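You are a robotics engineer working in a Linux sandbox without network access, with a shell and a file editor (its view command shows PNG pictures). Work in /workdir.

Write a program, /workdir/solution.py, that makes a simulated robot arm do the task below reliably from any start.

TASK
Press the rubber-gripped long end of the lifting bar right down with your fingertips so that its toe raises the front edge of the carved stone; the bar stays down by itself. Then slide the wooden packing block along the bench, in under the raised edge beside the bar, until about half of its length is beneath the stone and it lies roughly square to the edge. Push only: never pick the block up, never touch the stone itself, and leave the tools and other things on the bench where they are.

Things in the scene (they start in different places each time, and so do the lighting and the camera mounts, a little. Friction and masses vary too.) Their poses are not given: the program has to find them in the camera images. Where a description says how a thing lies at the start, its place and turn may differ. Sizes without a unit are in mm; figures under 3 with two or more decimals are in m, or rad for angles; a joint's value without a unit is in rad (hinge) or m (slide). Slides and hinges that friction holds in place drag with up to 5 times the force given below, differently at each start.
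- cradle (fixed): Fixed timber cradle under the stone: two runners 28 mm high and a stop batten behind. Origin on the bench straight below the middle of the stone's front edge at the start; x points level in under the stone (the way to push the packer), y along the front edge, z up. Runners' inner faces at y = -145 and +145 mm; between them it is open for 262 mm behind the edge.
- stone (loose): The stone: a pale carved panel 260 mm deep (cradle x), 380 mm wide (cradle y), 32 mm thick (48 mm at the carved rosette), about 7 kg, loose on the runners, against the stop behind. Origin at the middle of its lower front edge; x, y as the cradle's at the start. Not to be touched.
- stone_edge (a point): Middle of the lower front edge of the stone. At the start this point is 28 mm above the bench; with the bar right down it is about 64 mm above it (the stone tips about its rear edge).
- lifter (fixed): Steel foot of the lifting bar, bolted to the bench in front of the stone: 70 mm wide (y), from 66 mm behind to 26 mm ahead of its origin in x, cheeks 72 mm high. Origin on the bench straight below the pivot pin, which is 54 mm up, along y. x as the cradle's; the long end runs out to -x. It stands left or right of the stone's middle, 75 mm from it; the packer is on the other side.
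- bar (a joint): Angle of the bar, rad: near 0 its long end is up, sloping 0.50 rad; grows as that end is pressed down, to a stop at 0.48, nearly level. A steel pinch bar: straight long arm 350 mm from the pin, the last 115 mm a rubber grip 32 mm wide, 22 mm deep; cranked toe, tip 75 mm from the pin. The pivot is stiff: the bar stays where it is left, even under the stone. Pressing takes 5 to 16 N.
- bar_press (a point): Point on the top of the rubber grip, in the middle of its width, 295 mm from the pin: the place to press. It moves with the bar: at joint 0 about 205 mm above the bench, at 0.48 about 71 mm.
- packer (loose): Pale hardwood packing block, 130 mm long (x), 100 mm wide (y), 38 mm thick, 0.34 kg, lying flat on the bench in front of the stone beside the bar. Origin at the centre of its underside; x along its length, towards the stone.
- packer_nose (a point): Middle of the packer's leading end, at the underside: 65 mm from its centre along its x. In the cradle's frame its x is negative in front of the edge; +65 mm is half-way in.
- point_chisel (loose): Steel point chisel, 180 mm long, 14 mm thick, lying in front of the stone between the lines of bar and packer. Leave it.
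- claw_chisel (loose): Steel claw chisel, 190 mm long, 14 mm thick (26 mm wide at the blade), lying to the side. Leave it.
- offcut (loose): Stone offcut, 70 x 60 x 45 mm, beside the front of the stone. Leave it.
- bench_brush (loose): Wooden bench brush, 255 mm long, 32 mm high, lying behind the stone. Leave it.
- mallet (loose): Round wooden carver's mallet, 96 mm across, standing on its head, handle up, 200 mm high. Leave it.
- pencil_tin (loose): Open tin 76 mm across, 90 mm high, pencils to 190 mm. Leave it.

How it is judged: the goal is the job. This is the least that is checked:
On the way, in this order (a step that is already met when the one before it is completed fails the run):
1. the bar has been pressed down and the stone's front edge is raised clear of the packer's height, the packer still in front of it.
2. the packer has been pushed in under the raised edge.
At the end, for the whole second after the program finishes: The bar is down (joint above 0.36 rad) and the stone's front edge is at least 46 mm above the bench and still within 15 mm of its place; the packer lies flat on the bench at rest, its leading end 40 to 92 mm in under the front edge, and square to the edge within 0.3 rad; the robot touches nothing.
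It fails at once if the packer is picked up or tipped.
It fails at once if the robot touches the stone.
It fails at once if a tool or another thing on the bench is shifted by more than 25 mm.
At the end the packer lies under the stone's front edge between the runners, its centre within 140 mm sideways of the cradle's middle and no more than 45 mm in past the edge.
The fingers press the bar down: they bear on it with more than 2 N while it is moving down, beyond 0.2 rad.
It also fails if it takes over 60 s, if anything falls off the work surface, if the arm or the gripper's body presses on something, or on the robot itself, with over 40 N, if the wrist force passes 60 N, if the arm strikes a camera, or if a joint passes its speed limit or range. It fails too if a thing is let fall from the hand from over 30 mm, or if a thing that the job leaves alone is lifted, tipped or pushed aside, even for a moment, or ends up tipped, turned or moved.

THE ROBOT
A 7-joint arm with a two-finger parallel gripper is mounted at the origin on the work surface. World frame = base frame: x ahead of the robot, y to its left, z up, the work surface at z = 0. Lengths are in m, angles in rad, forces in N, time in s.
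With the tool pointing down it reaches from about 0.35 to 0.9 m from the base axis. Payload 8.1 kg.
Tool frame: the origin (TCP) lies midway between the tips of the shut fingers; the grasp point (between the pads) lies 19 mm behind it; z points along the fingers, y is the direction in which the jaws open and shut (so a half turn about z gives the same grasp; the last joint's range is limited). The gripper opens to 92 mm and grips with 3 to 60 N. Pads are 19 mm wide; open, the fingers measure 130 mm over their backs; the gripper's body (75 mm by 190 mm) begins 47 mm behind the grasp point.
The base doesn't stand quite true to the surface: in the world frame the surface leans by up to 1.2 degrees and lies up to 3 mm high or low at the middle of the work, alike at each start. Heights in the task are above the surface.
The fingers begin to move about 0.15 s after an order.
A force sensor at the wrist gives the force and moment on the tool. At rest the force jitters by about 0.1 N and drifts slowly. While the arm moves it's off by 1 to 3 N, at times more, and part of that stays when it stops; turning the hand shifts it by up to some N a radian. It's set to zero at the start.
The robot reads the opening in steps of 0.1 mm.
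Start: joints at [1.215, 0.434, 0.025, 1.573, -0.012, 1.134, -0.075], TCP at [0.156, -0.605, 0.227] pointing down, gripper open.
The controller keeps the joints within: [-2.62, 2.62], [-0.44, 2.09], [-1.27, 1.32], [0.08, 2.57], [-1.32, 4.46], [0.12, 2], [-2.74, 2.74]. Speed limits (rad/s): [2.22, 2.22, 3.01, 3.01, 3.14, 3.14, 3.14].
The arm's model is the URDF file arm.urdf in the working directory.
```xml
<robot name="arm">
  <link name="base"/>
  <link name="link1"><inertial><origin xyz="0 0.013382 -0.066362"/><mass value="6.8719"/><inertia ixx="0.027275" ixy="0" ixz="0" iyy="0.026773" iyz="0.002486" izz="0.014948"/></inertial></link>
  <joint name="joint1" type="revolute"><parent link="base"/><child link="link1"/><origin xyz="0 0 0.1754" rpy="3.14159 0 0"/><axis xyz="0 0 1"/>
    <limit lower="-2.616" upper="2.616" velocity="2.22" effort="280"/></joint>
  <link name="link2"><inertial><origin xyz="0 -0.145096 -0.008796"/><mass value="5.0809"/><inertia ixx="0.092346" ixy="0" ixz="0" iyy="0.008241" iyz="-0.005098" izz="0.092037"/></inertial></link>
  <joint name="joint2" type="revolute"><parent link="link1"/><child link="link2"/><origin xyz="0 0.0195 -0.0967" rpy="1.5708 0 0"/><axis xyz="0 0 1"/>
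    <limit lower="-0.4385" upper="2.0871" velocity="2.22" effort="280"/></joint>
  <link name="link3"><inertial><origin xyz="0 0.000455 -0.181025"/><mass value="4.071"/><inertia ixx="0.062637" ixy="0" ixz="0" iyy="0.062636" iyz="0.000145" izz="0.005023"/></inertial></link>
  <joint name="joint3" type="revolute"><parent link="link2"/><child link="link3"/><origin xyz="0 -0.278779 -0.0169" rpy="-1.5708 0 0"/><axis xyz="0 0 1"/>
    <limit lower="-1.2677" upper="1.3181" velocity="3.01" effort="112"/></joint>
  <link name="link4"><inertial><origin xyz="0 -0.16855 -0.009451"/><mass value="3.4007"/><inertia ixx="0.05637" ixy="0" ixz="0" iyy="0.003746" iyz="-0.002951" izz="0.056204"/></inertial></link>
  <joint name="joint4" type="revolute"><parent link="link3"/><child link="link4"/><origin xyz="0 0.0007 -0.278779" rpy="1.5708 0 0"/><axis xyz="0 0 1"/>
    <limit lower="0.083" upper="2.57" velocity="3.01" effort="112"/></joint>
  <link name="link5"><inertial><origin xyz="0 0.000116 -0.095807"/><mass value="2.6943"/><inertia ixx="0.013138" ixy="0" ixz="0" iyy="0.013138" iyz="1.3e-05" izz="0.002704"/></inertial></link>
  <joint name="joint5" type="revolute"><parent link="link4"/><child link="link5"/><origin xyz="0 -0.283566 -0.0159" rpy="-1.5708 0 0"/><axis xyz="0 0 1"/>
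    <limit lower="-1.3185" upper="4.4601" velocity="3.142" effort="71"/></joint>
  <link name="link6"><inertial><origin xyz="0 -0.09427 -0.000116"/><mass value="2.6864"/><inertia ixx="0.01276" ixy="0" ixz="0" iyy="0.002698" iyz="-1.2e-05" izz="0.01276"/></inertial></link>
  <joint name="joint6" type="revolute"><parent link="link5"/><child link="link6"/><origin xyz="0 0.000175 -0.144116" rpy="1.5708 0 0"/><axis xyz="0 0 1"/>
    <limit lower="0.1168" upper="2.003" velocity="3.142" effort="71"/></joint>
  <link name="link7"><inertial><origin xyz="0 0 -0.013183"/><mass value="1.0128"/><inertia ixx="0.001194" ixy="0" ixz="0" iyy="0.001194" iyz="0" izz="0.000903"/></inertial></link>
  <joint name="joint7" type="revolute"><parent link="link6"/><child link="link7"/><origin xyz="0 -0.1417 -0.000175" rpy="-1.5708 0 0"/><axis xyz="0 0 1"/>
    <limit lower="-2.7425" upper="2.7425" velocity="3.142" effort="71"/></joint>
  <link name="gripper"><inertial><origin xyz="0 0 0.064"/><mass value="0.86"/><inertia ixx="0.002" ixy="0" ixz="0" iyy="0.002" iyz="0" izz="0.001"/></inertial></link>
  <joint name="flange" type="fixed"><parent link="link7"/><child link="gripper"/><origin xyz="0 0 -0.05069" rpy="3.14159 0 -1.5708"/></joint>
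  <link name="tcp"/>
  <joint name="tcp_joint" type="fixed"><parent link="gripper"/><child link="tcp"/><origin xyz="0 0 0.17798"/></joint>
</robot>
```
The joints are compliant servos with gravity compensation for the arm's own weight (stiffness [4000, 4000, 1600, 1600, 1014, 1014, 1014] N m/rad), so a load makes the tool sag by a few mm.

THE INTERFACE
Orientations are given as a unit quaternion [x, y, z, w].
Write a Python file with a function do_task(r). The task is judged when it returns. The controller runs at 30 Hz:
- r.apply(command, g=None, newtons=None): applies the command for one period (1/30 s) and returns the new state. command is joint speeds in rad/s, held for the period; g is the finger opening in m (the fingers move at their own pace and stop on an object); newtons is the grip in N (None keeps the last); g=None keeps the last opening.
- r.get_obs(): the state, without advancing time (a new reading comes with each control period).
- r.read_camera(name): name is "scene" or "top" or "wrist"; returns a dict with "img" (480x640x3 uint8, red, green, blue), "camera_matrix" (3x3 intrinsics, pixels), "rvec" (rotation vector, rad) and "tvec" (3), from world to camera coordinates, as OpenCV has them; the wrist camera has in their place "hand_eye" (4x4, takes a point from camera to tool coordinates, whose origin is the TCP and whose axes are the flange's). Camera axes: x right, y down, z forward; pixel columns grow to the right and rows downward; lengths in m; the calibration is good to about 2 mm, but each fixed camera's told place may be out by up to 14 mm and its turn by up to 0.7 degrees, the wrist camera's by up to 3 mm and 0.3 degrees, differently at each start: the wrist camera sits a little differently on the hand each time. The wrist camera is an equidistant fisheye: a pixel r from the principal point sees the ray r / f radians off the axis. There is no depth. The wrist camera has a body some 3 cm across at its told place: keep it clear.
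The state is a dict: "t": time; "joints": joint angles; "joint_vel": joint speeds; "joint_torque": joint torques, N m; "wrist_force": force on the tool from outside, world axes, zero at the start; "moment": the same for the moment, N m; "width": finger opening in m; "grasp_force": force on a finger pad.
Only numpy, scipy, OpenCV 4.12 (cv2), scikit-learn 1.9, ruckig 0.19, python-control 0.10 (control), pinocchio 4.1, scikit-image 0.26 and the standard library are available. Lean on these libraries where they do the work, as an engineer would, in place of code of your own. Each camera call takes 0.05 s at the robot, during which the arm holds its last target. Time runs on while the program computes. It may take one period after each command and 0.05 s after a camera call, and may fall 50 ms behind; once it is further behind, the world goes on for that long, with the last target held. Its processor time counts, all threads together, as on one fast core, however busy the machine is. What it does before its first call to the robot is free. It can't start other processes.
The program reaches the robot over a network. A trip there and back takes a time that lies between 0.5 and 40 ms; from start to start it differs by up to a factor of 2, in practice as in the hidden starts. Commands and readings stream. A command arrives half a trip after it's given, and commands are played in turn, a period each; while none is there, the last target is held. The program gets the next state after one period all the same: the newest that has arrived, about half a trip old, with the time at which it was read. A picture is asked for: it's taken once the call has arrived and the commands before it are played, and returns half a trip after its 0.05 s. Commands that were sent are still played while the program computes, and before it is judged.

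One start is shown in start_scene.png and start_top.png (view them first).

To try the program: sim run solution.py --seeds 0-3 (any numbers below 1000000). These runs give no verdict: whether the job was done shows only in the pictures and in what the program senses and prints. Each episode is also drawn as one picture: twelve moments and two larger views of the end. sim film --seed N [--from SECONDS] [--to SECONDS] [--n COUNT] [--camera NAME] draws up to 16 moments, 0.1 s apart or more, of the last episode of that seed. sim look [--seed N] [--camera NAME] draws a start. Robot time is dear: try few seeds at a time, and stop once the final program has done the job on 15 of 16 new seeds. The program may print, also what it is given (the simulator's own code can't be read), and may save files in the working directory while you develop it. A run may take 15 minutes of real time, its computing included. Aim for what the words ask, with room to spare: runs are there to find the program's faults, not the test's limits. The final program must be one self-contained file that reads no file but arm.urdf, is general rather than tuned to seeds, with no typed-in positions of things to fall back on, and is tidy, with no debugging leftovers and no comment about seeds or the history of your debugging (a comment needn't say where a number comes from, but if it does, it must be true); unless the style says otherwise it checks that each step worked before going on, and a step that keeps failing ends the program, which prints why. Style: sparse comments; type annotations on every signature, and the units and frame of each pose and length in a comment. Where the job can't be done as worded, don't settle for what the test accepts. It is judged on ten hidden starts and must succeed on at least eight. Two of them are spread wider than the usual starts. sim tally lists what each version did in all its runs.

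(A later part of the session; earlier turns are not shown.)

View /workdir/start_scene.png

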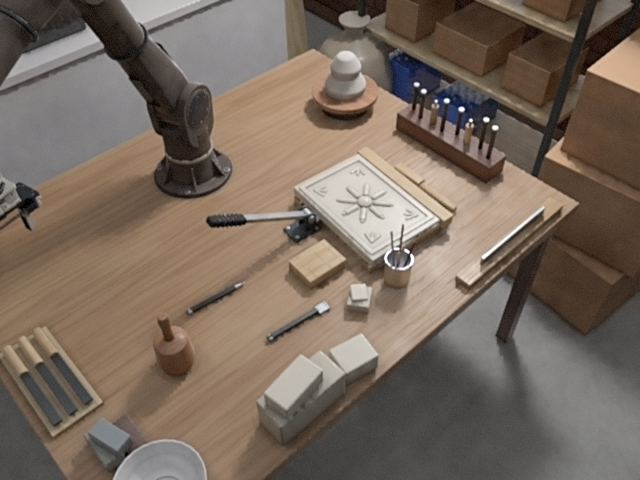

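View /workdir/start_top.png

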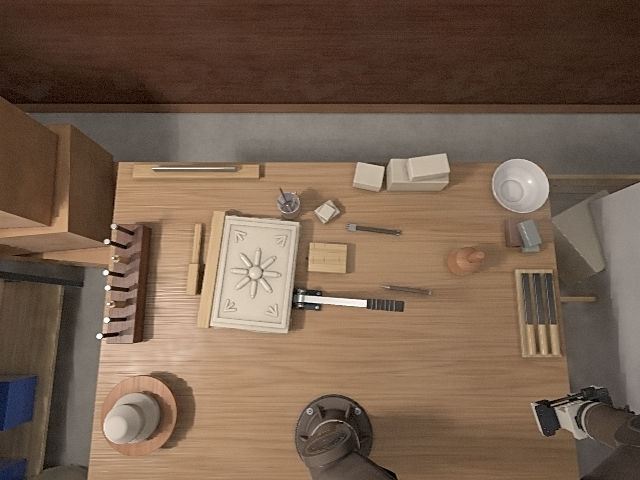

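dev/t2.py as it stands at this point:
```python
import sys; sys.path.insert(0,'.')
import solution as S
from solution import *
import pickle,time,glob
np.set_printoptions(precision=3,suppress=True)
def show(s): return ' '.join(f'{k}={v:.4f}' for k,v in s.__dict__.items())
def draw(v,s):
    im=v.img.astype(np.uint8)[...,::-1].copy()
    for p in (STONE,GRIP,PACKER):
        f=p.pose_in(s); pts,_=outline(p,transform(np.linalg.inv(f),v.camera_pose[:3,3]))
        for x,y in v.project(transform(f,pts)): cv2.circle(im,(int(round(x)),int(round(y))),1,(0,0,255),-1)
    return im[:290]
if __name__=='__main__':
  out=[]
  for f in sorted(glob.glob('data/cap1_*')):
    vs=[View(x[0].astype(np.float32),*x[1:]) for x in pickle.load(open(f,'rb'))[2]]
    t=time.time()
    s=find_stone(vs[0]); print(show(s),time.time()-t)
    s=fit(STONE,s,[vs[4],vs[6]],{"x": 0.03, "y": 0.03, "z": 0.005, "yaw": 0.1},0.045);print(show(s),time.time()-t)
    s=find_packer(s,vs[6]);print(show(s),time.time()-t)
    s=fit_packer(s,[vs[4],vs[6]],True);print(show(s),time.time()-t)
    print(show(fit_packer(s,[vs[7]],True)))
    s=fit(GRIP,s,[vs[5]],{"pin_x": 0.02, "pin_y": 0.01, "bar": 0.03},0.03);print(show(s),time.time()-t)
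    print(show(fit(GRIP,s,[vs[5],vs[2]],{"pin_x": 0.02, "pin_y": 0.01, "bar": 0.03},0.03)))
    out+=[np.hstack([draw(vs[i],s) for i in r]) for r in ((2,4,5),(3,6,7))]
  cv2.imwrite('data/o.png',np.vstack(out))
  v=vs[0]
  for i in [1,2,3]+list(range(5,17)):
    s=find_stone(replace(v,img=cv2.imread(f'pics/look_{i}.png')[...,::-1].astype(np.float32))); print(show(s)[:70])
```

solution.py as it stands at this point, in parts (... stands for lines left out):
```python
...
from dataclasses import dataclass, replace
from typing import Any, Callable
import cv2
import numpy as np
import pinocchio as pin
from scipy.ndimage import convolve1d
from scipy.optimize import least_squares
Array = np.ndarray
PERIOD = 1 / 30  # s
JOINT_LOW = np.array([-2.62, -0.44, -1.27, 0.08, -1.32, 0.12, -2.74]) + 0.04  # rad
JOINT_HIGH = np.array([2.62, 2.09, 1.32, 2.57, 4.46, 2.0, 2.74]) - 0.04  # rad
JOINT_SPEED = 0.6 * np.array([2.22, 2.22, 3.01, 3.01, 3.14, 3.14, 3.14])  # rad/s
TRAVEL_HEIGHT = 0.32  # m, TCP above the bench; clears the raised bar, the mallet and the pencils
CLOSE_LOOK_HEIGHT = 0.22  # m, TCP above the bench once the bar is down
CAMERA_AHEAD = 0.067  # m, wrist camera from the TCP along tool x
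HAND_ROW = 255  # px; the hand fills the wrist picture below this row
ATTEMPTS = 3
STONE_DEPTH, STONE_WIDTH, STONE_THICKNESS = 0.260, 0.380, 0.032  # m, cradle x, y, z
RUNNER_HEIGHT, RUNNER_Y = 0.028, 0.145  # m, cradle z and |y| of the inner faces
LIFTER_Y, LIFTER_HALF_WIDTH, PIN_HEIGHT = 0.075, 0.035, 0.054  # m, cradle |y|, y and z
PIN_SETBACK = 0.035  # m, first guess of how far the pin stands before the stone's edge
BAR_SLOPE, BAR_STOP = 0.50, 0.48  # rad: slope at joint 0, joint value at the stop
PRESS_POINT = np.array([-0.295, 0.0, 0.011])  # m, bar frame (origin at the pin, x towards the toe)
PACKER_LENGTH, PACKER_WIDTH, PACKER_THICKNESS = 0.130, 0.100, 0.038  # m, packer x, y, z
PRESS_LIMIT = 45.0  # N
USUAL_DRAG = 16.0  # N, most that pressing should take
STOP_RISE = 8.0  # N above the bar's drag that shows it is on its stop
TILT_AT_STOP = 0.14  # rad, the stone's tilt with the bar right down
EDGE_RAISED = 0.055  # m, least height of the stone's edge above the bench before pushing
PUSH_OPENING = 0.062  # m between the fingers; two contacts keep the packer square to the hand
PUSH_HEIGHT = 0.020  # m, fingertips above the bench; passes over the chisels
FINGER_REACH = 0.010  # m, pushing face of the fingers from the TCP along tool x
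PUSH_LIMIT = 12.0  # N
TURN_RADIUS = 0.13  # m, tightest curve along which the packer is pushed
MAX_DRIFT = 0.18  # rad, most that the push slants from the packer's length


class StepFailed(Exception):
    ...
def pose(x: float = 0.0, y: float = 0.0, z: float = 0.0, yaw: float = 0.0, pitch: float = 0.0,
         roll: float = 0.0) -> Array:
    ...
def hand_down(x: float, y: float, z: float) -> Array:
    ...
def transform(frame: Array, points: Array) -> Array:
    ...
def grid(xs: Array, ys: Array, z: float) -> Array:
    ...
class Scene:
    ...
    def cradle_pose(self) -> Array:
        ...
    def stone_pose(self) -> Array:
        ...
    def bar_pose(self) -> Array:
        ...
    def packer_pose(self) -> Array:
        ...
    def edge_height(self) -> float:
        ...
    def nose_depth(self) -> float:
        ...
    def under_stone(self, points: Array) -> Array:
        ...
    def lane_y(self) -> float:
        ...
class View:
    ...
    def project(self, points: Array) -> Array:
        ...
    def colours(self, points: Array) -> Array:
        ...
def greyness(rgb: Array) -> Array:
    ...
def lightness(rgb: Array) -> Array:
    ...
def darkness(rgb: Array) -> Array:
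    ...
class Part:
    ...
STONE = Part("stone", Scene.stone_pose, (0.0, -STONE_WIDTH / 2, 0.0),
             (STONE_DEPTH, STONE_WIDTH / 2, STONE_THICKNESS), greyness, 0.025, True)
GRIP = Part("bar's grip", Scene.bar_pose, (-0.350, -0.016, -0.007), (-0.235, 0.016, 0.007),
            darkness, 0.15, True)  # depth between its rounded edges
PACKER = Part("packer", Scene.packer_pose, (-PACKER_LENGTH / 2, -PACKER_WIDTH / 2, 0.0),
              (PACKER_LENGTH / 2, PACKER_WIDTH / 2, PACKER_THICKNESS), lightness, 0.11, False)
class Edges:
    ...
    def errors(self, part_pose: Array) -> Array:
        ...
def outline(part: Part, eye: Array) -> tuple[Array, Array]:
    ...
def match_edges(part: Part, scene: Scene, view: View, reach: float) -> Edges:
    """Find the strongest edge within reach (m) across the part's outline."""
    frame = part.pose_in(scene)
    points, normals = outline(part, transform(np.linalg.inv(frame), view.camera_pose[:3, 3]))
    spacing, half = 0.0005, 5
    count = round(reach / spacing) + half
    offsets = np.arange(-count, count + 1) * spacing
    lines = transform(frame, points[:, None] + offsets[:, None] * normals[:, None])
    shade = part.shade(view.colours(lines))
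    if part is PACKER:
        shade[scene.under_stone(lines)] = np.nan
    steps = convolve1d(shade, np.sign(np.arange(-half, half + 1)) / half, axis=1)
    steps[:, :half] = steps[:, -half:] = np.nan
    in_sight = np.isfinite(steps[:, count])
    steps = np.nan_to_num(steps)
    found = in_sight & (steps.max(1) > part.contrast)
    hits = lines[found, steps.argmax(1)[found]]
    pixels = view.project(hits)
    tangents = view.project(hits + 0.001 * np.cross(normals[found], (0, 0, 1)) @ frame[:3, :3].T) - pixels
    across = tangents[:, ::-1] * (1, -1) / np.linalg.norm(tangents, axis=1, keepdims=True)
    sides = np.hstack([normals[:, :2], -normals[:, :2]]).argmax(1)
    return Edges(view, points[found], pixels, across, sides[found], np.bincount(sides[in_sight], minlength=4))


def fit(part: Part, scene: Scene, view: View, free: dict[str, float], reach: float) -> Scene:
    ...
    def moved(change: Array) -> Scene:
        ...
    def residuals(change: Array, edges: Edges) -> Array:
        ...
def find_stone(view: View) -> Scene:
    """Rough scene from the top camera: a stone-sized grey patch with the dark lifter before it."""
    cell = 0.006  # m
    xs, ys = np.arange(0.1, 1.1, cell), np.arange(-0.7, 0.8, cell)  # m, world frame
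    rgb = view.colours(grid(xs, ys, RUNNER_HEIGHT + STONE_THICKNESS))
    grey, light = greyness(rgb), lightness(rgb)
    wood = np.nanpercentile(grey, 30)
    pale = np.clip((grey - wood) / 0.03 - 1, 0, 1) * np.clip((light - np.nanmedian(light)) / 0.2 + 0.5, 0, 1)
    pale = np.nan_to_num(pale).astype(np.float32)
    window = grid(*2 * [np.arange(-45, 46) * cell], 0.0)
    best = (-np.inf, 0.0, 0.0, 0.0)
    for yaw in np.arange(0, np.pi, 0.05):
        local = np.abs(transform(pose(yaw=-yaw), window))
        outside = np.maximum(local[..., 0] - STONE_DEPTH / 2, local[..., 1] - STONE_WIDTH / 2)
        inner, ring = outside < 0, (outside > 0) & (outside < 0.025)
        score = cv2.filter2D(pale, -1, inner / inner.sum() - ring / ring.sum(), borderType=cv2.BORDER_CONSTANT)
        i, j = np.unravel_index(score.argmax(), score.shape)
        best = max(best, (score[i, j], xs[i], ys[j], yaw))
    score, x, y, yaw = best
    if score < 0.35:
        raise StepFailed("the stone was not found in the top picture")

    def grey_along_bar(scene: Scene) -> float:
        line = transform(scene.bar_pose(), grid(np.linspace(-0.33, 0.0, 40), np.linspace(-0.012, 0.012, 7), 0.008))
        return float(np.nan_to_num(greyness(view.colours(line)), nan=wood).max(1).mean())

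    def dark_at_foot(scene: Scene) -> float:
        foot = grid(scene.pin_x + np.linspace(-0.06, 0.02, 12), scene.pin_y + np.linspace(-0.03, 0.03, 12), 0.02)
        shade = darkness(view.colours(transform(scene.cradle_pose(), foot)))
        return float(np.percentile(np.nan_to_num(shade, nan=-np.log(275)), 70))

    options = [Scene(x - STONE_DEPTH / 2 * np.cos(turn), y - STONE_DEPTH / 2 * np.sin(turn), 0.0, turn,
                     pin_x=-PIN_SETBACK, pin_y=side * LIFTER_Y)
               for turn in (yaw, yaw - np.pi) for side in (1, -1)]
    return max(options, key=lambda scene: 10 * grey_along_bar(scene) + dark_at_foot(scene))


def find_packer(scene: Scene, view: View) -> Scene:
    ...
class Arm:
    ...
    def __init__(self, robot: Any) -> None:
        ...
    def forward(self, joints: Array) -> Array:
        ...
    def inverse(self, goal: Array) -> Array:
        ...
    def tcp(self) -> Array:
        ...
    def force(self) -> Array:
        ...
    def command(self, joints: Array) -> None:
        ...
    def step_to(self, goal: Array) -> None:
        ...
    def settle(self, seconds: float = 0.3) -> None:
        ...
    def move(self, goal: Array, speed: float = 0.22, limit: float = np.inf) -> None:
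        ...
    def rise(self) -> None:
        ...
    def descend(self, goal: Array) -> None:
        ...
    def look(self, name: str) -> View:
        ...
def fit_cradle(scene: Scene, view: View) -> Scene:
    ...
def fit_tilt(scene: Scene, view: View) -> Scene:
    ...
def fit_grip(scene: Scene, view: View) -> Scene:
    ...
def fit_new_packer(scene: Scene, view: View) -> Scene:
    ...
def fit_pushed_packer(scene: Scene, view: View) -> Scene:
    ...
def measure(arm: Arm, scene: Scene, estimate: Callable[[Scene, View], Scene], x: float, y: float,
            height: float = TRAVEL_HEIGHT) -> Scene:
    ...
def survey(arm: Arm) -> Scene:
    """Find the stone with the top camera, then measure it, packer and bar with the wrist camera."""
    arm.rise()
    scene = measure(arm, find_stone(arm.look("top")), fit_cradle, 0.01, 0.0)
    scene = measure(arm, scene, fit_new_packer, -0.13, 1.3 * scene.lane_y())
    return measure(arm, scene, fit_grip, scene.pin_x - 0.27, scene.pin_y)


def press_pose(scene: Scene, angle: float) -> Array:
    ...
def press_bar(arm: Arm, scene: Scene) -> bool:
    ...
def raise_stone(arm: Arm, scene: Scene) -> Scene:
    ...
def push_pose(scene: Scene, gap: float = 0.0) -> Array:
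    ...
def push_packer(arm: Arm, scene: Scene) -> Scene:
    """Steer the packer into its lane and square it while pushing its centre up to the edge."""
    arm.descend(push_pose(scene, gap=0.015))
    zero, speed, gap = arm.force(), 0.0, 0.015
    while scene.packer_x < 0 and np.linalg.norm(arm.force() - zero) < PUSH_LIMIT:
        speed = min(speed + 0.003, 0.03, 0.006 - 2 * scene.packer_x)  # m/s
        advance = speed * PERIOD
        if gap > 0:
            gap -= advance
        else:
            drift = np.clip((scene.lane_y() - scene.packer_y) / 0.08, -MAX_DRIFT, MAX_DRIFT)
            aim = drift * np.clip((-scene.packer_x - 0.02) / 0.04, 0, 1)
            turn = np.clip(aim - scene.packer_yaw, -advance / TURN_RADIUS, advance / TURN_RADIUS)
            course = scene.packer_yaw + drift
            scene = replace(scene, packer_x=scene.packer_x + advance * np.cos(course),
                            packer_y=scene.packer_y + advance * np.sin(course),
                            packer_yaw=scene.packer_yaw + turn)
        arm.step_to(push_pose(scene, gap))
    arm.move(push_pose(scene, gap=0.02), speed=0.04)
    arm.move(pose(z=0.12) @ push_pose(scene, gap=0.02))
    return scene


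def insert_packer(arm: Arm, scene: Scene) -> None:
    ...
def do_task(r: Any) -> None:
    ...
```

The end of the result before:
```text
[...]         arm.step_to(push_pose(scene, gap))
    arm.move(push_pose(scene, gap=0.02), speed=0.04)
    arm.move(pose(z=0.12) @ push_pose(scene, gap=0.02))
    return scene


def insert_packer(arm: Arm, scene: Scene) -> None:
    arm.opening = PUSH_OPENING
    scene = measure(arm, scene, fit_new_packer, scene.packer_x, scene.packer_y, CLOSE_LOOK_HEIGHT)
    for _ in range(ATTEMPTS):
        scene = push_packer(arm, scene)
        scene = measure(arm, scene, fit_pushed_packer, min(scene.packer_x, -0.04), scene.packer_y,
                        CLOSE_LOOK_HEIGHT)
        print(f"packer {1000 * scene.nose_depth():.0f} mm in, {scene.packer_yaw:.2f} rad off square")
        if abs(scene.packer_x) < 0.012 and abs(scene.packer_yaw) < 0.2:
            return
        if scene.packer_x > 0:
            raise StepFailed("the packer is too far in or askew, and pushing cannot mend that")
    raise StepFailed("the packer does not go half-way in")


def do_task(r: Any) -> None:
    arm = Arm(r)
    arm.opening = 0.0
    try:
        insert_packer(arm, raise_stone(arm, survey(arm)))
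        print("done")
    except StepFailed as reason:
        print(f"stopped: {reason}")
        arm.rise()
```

```bash
cd /workdir; python3 - <<'E'
s=open('solution.py').read()
def rep(a,b):
    global s
    assert s.count(a)==1,a
    s=s.replace(a,b)
rep("FINGER_REACH = 0.010","FINGER_REACH = 0.013")
rep('''        shade = darkness(view.colours(transform(scene.cradle_pose(), foot)))
        return float(np.percentile(np.nan_to_num(shade, nan=-np.log(275)), 70))''','''        colours = np.nan_to_num(view.colours(transform(scene.cradle_pose(), foot)), nan=255.0)
        return float(np.percentile(darkness(colours), 70))''')
rep("then measure it, packer and bar with the wrist camera","then measure all three parts with the wrist camera")
rep("    spacing, half = 0.0005, 5\n","    spacing, half = 0.0005, 5  # m between samples, and samples on each side of a step\n")
rep("    scene = measure(arm, scene, fit_new_packer, -0.13, 1.3 * scene.lane_y())","    scene = measure(arm, scene, fit_new_packer, -PACKER_LENGTH, -scene.pin_y)")
rep('''    arm.descend(push_pose(scene, gap=0.015))
    zero, speed, gap = arm.force(), 0.0, 0.015
''','''    gap = 0.015  # m
    arm.descend(push_pose(scene, gap))
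    zero, speed = arm.force(), 0.0
''')
open('solution.py','w').write(s)
E
for s in $(seq 20 49); do sim look --seed $s --camera top; done > data/looks.txt
sed 's/    return max(options, key/    print(round(float(score),2), np.sort([10 * grey_along_bar(o) + dark_at_foot(o) for o in options]).round(2), end=" ")\n&/' solution.py > dev/sdbg.py
cat > dev/t7.py <<'E'
import sys; sys.path[:0]=['dev']
from sdbg import *
import pickle,glob
x=pickle.load(open(glob.glob('data/cap1_*')[0],'rb'))[2][0]; ims=[]
for l in open('data/looks.txt'):
    im=cv2.imread(l.split()[-1]); v=View(im[...,::-1].astype(np.float32),*x[1:]); s=find_stone(v); print(np.round([s.x,s.y,s.yaw,s.pin_y],2))
    cv2.circle(im,tuple(v.project(transform(s.bar_pose(),PRESS_POINT)).astype(int).tolist()),4,(0,0,255),-1); ims.append(im[150:360,170:510])
cv2.imwrite('data/m.png',np.vstack([np.hstack(ims[i:i+5]) for i in range(0,30,5)]))
E
python3 dev/t7.py
```

View /workdir/data/m.png

```text
0.92 [-5.85 -5.76 -5.52 -4.42] [ 0.52 -0.04  1.5  -0.08]
0.91 [-6.   -5.99 -5.84 -4.81] [ 0.59  0.14  1.4  -0.08]
0.66 [-6.02 -5.98 -5.64 -4.63] [ 0.5   0.15  1.65 -0.08]
0.9 [-5.93 -5.83 -5.47 -4.31] [0.51 0.01 1.4  0.08]
0.91 [-5.91 -5.81 -5.46 -4.56] [ 0.56  0.14  1.55 -0.08]
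0.93 [-6.14 -6.07 -5.99 -4.84] [ 0.52 -0.04  1.5  -0.08]
0.85 [-6.   -5.95 -5.95 -4.64] [0.58 0.07 1.6  0.08]
0.82 [-6.15 -6.03 -5.79 -4.51] [0.58 0.13 1.45 0.08]
0.92 [-5.97 -5.92 -5.68 -4.44] [0.54 0.2  1.4  0.08]
0.83 [-6.09 -6.01 -5.63 -4.45] [0.59 0.17 1.5  0.08]
0.73 [-5.96 -5.94 -5.56 -4.52] [ 0.59  0.13  1.6  -0.08]
0.88 [-5.9  -5.88 -5.46 -4.42] [ 0.49 -0.03  1.45  0.08]
0.82 [-6.   -5.9  -5.63 -4.47] [ 0.59  0.12  1.5  -0.08]
0.87 [-6.08 -6.02 -5.66 -4.41] [0.53 0.07 1.45 0.08]
0.87 [-5.87 -5.82 -5.55 -4.78] [ 0.49  0.17  1.45 -0.08]
0.88 [-5.91 -5.73 -5.56 -4.65] [ 0.51 -0.04  1.7  -0.08]
0.84 [-5.86 -5.78 -5.61 -4.62] [0.52 0.16 1.5  0.08]
0.84 [-6.07 -6.06 -5.59 -4.42] [ 0.55  0.16  1.65 -0.08]
0.91 [-6.08 -6.   -5.64 -4.52] [0.54 0.01 1.55 0.08]
0.85 [-5.99 -5.97 -5.78 -4.22] [ 0.58  0.12  1.45 -0.08]
0.88 [-6.02 -5.91 -5.6  -4.8 ] [ 0.51 -0.03  1.4  -0.08]
0.94 [-5.97 -5.97 -5.77 -4.64] [0.52 0.06 1.65 0.08]
0.88 [-5.92 -5.87 -5.62 -4.67] [ 0.51  0.09  1.6  -0.08]
0.89 [-6.19 -5.91 -5.89 -4.24] [ 0.51  0.06  1.65 -0.08]
0.74 [-6.08 -5.96 -5.91 -4.16] [ 0.54  0.12  1.65 -0.08]
0.8 [-6.05 -6.02 -5.79 -4.43] [0.51 0.15 1.65 0.08]
0.84 [-5.98 -5.9  -5.63 -4.25] [ 0.58  0.12  1.6  -0.08]
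0.86 [-6.15 -5.99 -5.73 -4.6 ] [0.54 0.02 1.4  0.08]
0.79 [-5.8  -5.8  -5.75 -4.56] [ 0.54  0.17  1.55 -0.08]
0.87 [-6.   -5.89 -5.62 -4.56] [0.57 0.12 1.6  0.08]
```

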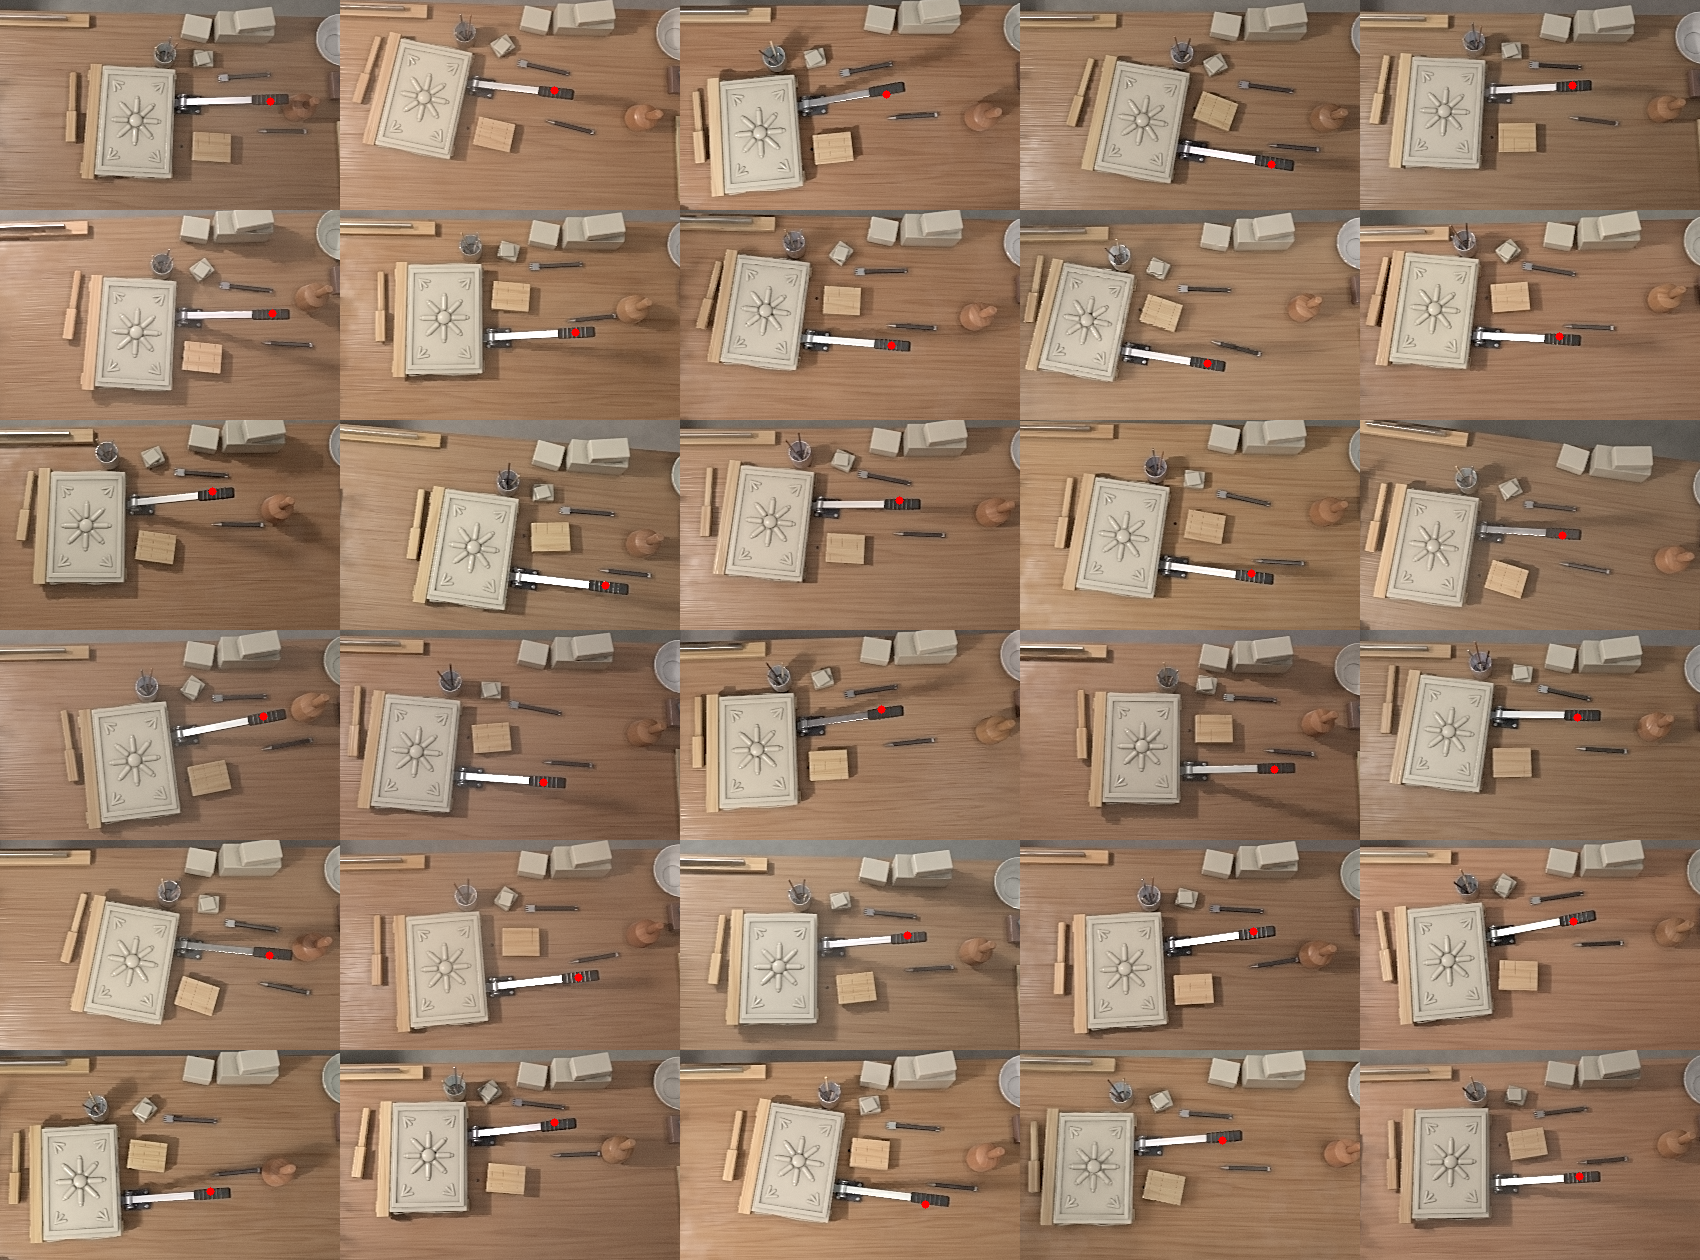

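```bash
cd /workdir; sim run solution.py --seeds 20-23
```

```text
seed 20: ran (30.35 s, 0.56 s of it while the program computed)
  peaks (forces smoothed over 0.04 s; joint_speed as a share of its limit): {'wrist_N': 23.7, 'joint_speed': 0.38}
  printed:
    stone's edge 62 mm above the bench, bar's stop felt: True
    packer 65 mm in, -0.00 rad off square
    done
seed 21: ran (31.13 s, 0.53 s of it while the program computed)
  peaks (forces smoothed over 0.04 s; joint_speed as a share of its limit): {'wrist_N': 22.8, 'joint_speed': 0.42}
  printed:
    stone's edge 62 mm above the bench, bar's stop felt: True
    packer 67 mm in, 0.00 rad off square
    done
seed 22: ran (29.87 s, 0.51 s of it while the program computed)
  peaks (forces smoothed over 0.04 s; joint_speed as a share of its limit): {'wrist_N': 23.44, 'joint_speed': 0.46}
  printed:
    stone's edge 62 mm above the bench, bar's stop felt: True
    packer 65 mm in, -0.00 rad off square
    done
seed 23: ran (29.31 s, 0.58 s of it while the program computed)
  peaks (forces smoothed over 0.04 s; joint_speed as a share of its limit): {'wrist_N': 20.44, 'joint_speed': 0.41}
  printed:
    stone's edge 62 mm above the bench, bar's stop felt: True
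    packer 65 mm in, 0.00 rad off square
    done
seed 20 drawn, picture: /workdir/pics/film_14_20.png
seed 21 drawn, picture: /workdir/pics/film_14_21.png
seed 22 drawn, picture: /workdir/pics/film_14_22.png
seed 23 drawn, picture: /workdir/pics/film_14_23.png
4 run
```

View /workdir/pics/film_14_20.png

```bash
cd /workdir; sim film --seed 20 --from 7 --to 16 --n 9 --camera top
```

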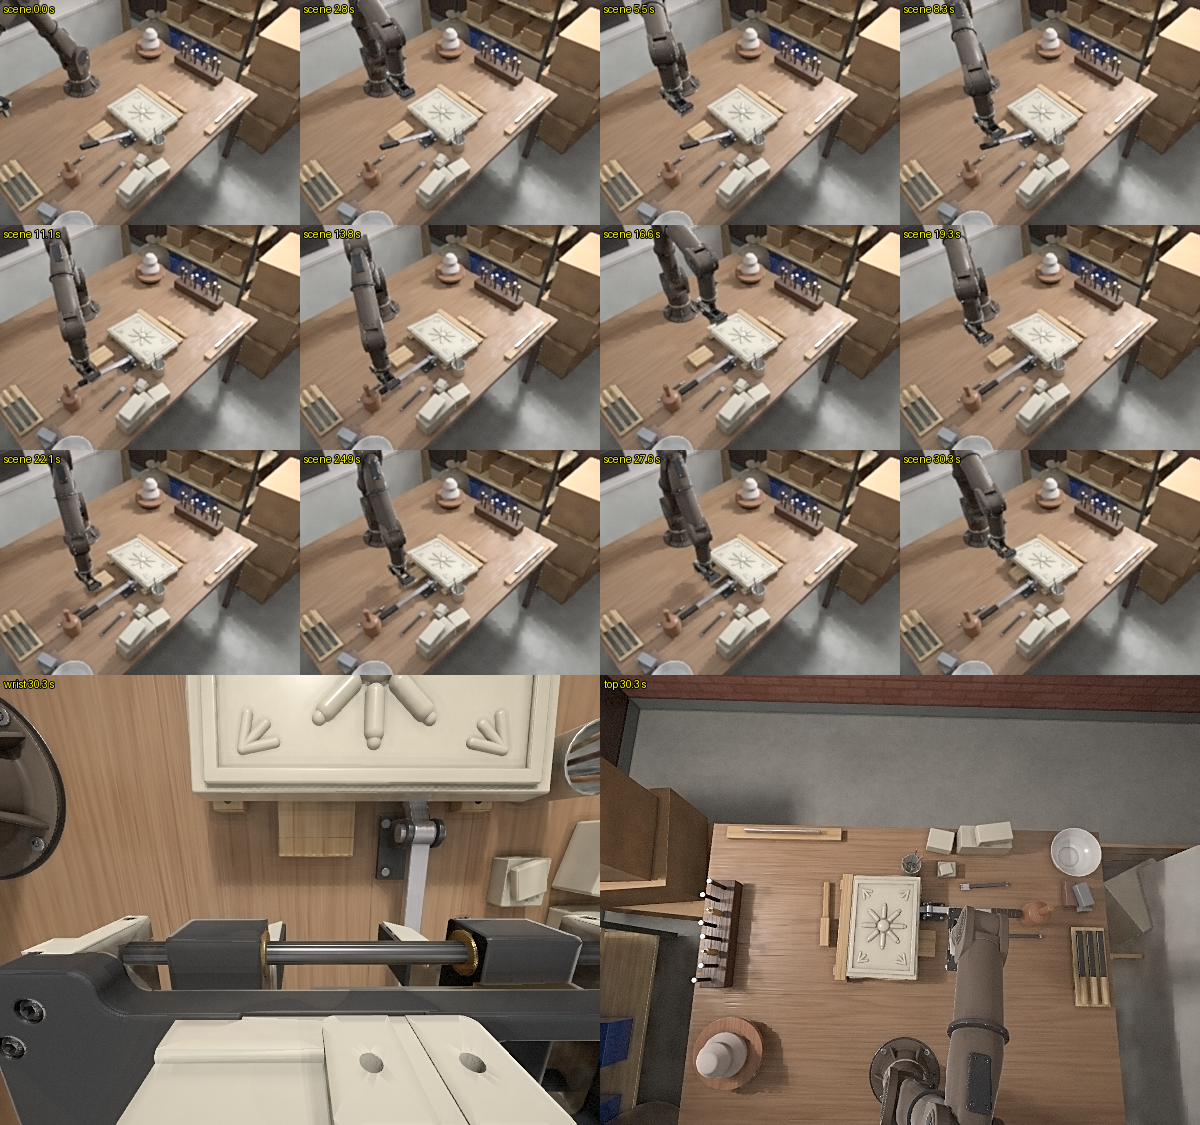

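```text
picture: /workdir/pics/part_2_20.png
```

```bash
cd /workdir; python3 -c "
import cv2,numpy as np
f=cv2.imread('pics/film_14_20.png'); e=f[675:,600:]; s=cv2.resize(cv2.imread(open('data/looks.txt').readline().split()[-1]),(600,450),interpolation=cv2.INTER_AREA)
c=lambda i:cv2.resize(i[160:320,280:480],None,fx=4,fy=4,interpolation=cv2.INTER_CUBIC)
cv2.imwrite('data/z.png',np.hstack([c(s),c(e)]))"; sim run solution.py --seeds 24-29
```

View /workdir/data/z.png

```text
seed 24: ran (30.76 s, 0.56 s of it while the program computed)
  peaks (forces smoothed over 0.04 s; joint_speed as a share of its limit): {'wrist_N': 24.93, 'joint_speed': 0.43}
  printed:
    stone's edge 62 mm above the bench, bar's stop felt: True
    packer 69 mm in, 0.01 rad off square
    done
seed 25: ran (28.87 s, 0.55 s of it while the program computed)
  peaks (forces smoothed over 0.04 s; joint_speed as a share of its limit): {'wrist_N': 23.31, 'joint_speed': 0.4}
  printed:
    stone's edge 62 mm above the bench, bar's stop felt: True
    packer 65 mm in, 0.00 rad off square
    done
seed 26: ran (29.67 s, 0.57 s of it while the program computed)
  peaks (forces smoothed over 0.04 s; joint_speed as a share of its limit): {'wrist_N': 22.53, 'joint_speed': 0.41}
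  printed:
    stone's edge 62 mm above the bench, bar's stop felt: True
    packer 63 mm in, -0.01 rad off square
    done
seed 27: ran (30.43 s, 0.57 s of it while the program computed)
  peaks (forces smoothed over 0.04 s; joint_speed as a share of its limit): {'wrist_N': 26.0, 'joint_speed': 0.42}
  printed:
    stone's edge 61 mm above the bench, bar's stop felt: True
    packer 66 mm in, -0.00 rad off square
    done
seed 28: ran (30.22 s, 0.53 s of it while the program computed)
  peaks (forces smoothed over 0.04 s; joint_speed as a share of its limit): {'wrist_N': 23.67, 'joint_speed': 0.46}
  printed:
    stone's edge 62 mm above the bench, bar's stop felt: True
    packer 68 mm in, 0.00 rad off square
    done
seed 29: ran (30.52 s, 0.53 s of it while the program computed)
  peaks (forces smoothed over 0.04 s; joint_speed as a share of its limit): {'wrist_N': 22.22, 'joint_speed': 0.42}
  printed:
    stone's edge 62 mm above the bench, bar's stop felt: True
    packer 64 mm in, 0.00 rad off square
    done
seed 24 drawn, picture: /workdir/pics/film_20_24.png
seed 25 drawn, picture: /workdir/pics/film_20_25.png
seed 26 drawn, picture: /workdir/pics/film_20_26.png
seed 27 drawn, picture: /workdir/pics/film_20_27.png
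seed 28 drawn, picture: /workdir/pics/film_20_28.png
seed 29 drawn, picture: /workdir/pics/film_20_29.png
6 run
```

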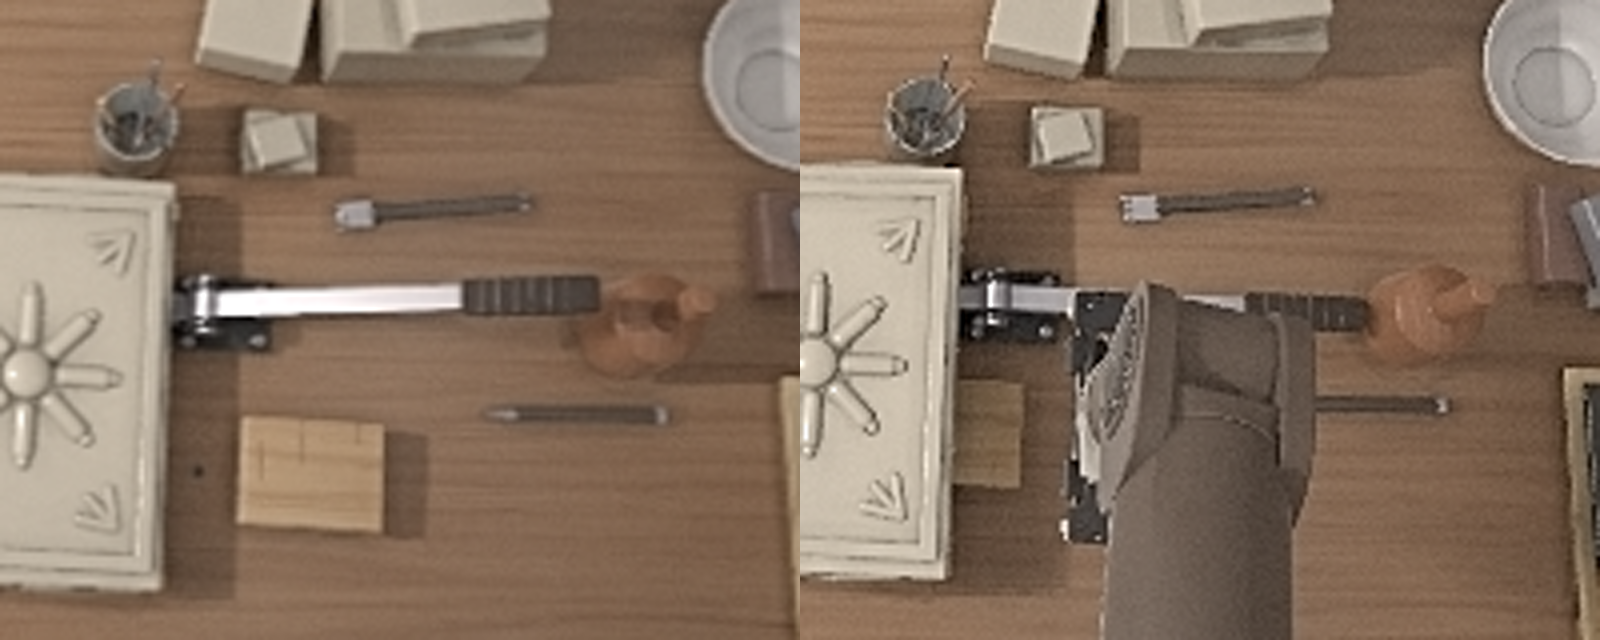

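```bash
cd /workdir; sim run solution.py --seeds 30-35; sim tally; python3 -c "
import cv2,numpy as np,glob
L=[l.split()[-1] for l in open('data/looks.txt')]; T=[]
for k,s in enumerate(range(20,36)):
    f=cv2.imread(sorted(glob.glob(f'pics/film_*_{s}.png'))[-1]); a=cv2.resize(cv2.imread(L[k]),(600,450),interpolation=cv2.INTER_AREA)
    w=cv2.resize(f[675:925,130:600],(320,170),interpolation=cv2.INTER_AREA)
    T.append(np.hstack([a[150:320,190:490],f[675:,600:][148:318,186:486],w]))
cv2.imwrite('data/z.png',np.vstack([np.hstack(T[i:i+2]) for i in range(0,16,2)]))"
```

View /workdir/data/z.png

```text
seed 30: ran (30.02 s, 0.56 s of it while the program computed)
  peaks (forces smoothed over 0.04 s; joint_speed as a share of its limit): {'wrist_N': 24.92, 'joint_speed': 0.42}
  printed:
    stone's edge 61 mm above the bench, bar's stop felt: True
    packer 65 mm in, 0.01 rad off square
    done
seed 31: ran (29.98 s, 0.53 s of it while the program computed)
  peaks (forces smoothed over 0.04 s; joint_speed as a share of its limit): {'wrist_N': 24.77, 'joint_speed': 0.39}
  printed:
    stone's edge 62 mm above the bench, bar's stop felt: True
    packer 67 mm in, -0.00 rad off square
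    done
seed 32: ran (31.24 s, 0.51 s of it while the program computed)
  peaks (forces smoothed over 0.04 s; joint_speed as a share of its limit): {'wrist_N': 23.04, 'joint_speed': 0.43}
  printed:
    stone's edge 62 mm above the bench, bar's stop felt: True
    packer 66 mm in, -0.01 rad off square
    done
seed 33: ran (30.39 s, 0.53 s of it while the program computed)
  peaks (forces smoothed over 0.04 s; joint_speed as a share of its limit): {'wrist_N': 24.1, 'joint_speed': 0.43}
  printed:
    stone's edge 62 mm above the bench, bar's stop felt: True
    packer 69 mm in, -0.00 rad off square
    done
seed 34: ran (30.98 s, 0.55 s of it while the program computed)
  peaks (forces smoothed over 0.04 s; joint_speed as a share of its limit): {'wrist_N': 23.1, 'joint_speed': 0.46}
  printed:
    stone's edge 61 mm above the bench, bar's stop felt: True
    packer 64 mm in, -0.00 rad off square
    done
seed 35: ran (29.38 s, 0.53 s of it while the program computed)
  peaks (forces smoothed over 0.04 s; joint_speed as a share of its limit): {'wrist_N': 22.72, 'joint_speed': 0.39}
  printed:
    stone's edge 62 mm above the bench, bar's stop felt: True
    packer 64 mm in, 0.00 rad off square
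    done
seed 30 drawn, picture: /workdir/pics/film_26_30.png
seed 31 drawn, picture: /workdir/pics/film_26_31.png
seed 32 drawn, picture: /workdir/pics/film_26_32.png
seed 33 drawn, picture: /workdir/pics/film_26_33.png
seed 34 drawn, picture: /workdir/pics/film_26_34.png
seed 35 drawn, picture: /workdir/pics/film_26_35.png
6 run
version 1, dev/cap0.py: 1 runs, on seeds 0; peak wrist force 0 N, highest fall 0 mm, largest shift of a thing to be left alone 0 mm
version 2, dev/cap1.py: 2 runs, on seeds 0-1; peak wrist force 7 N, highest fall 0 mm, largest shift of a thing to be left alone 0 mm
version 3, dev/logged.py: 2 runs, on seeds 0-1; peak wrist force 28 N, highest fall 0 mm, largest shift of a thing to be left alone 0 mm
version 4, dev/logged.py: 5 runs, on seeds 0,2-5; peak wrist force 26 N, highest fall 0 mm, largest shift of a thing to be left alone 0 mm
version 5, solution.py as it stands: 16 runs, on seeds 20-35; peak wrist force 26 N, highest fall 0 mm, largest shift of a thing to be left alone 0 mm
```

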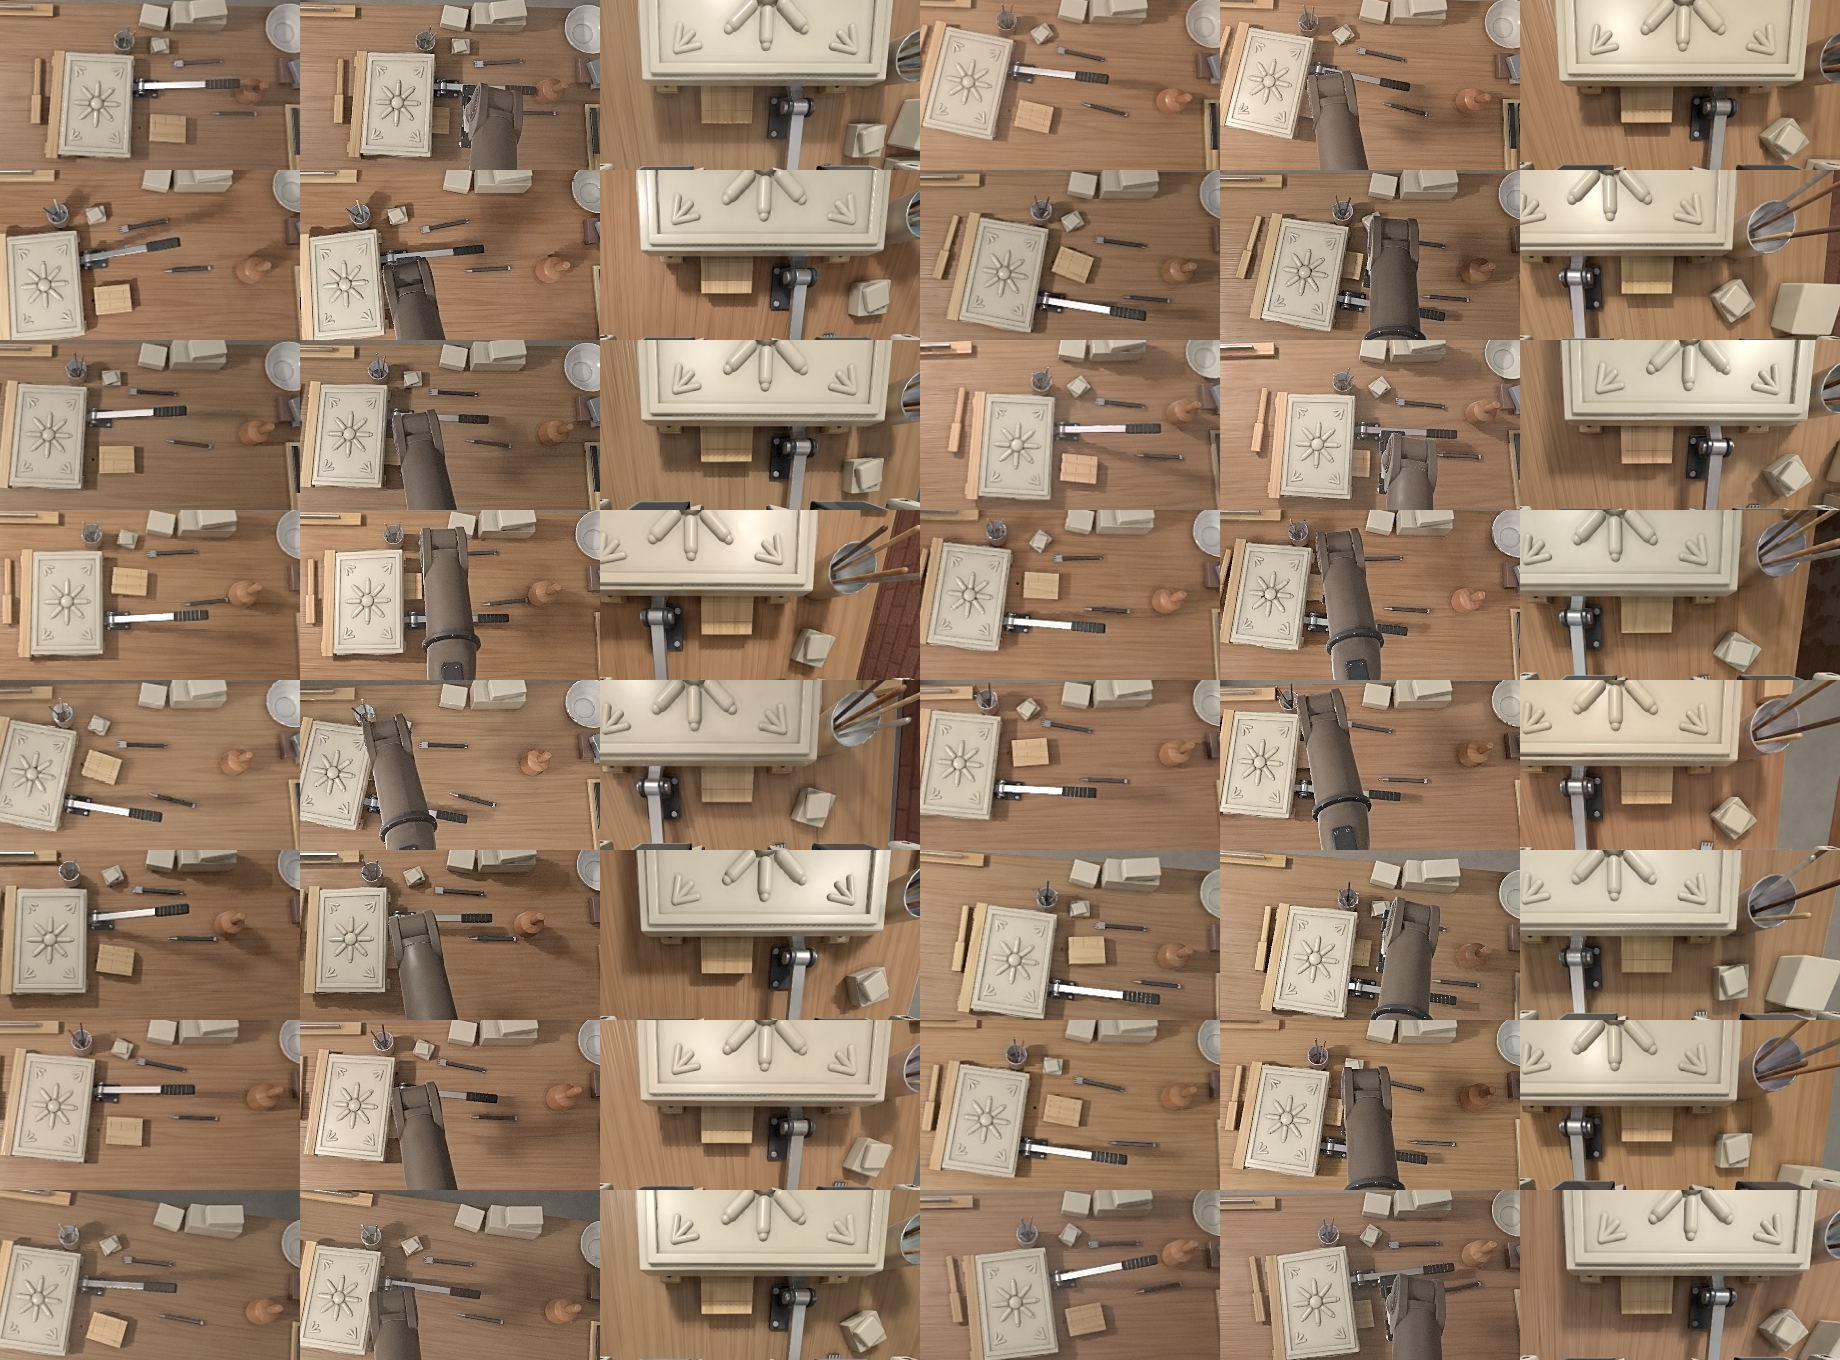

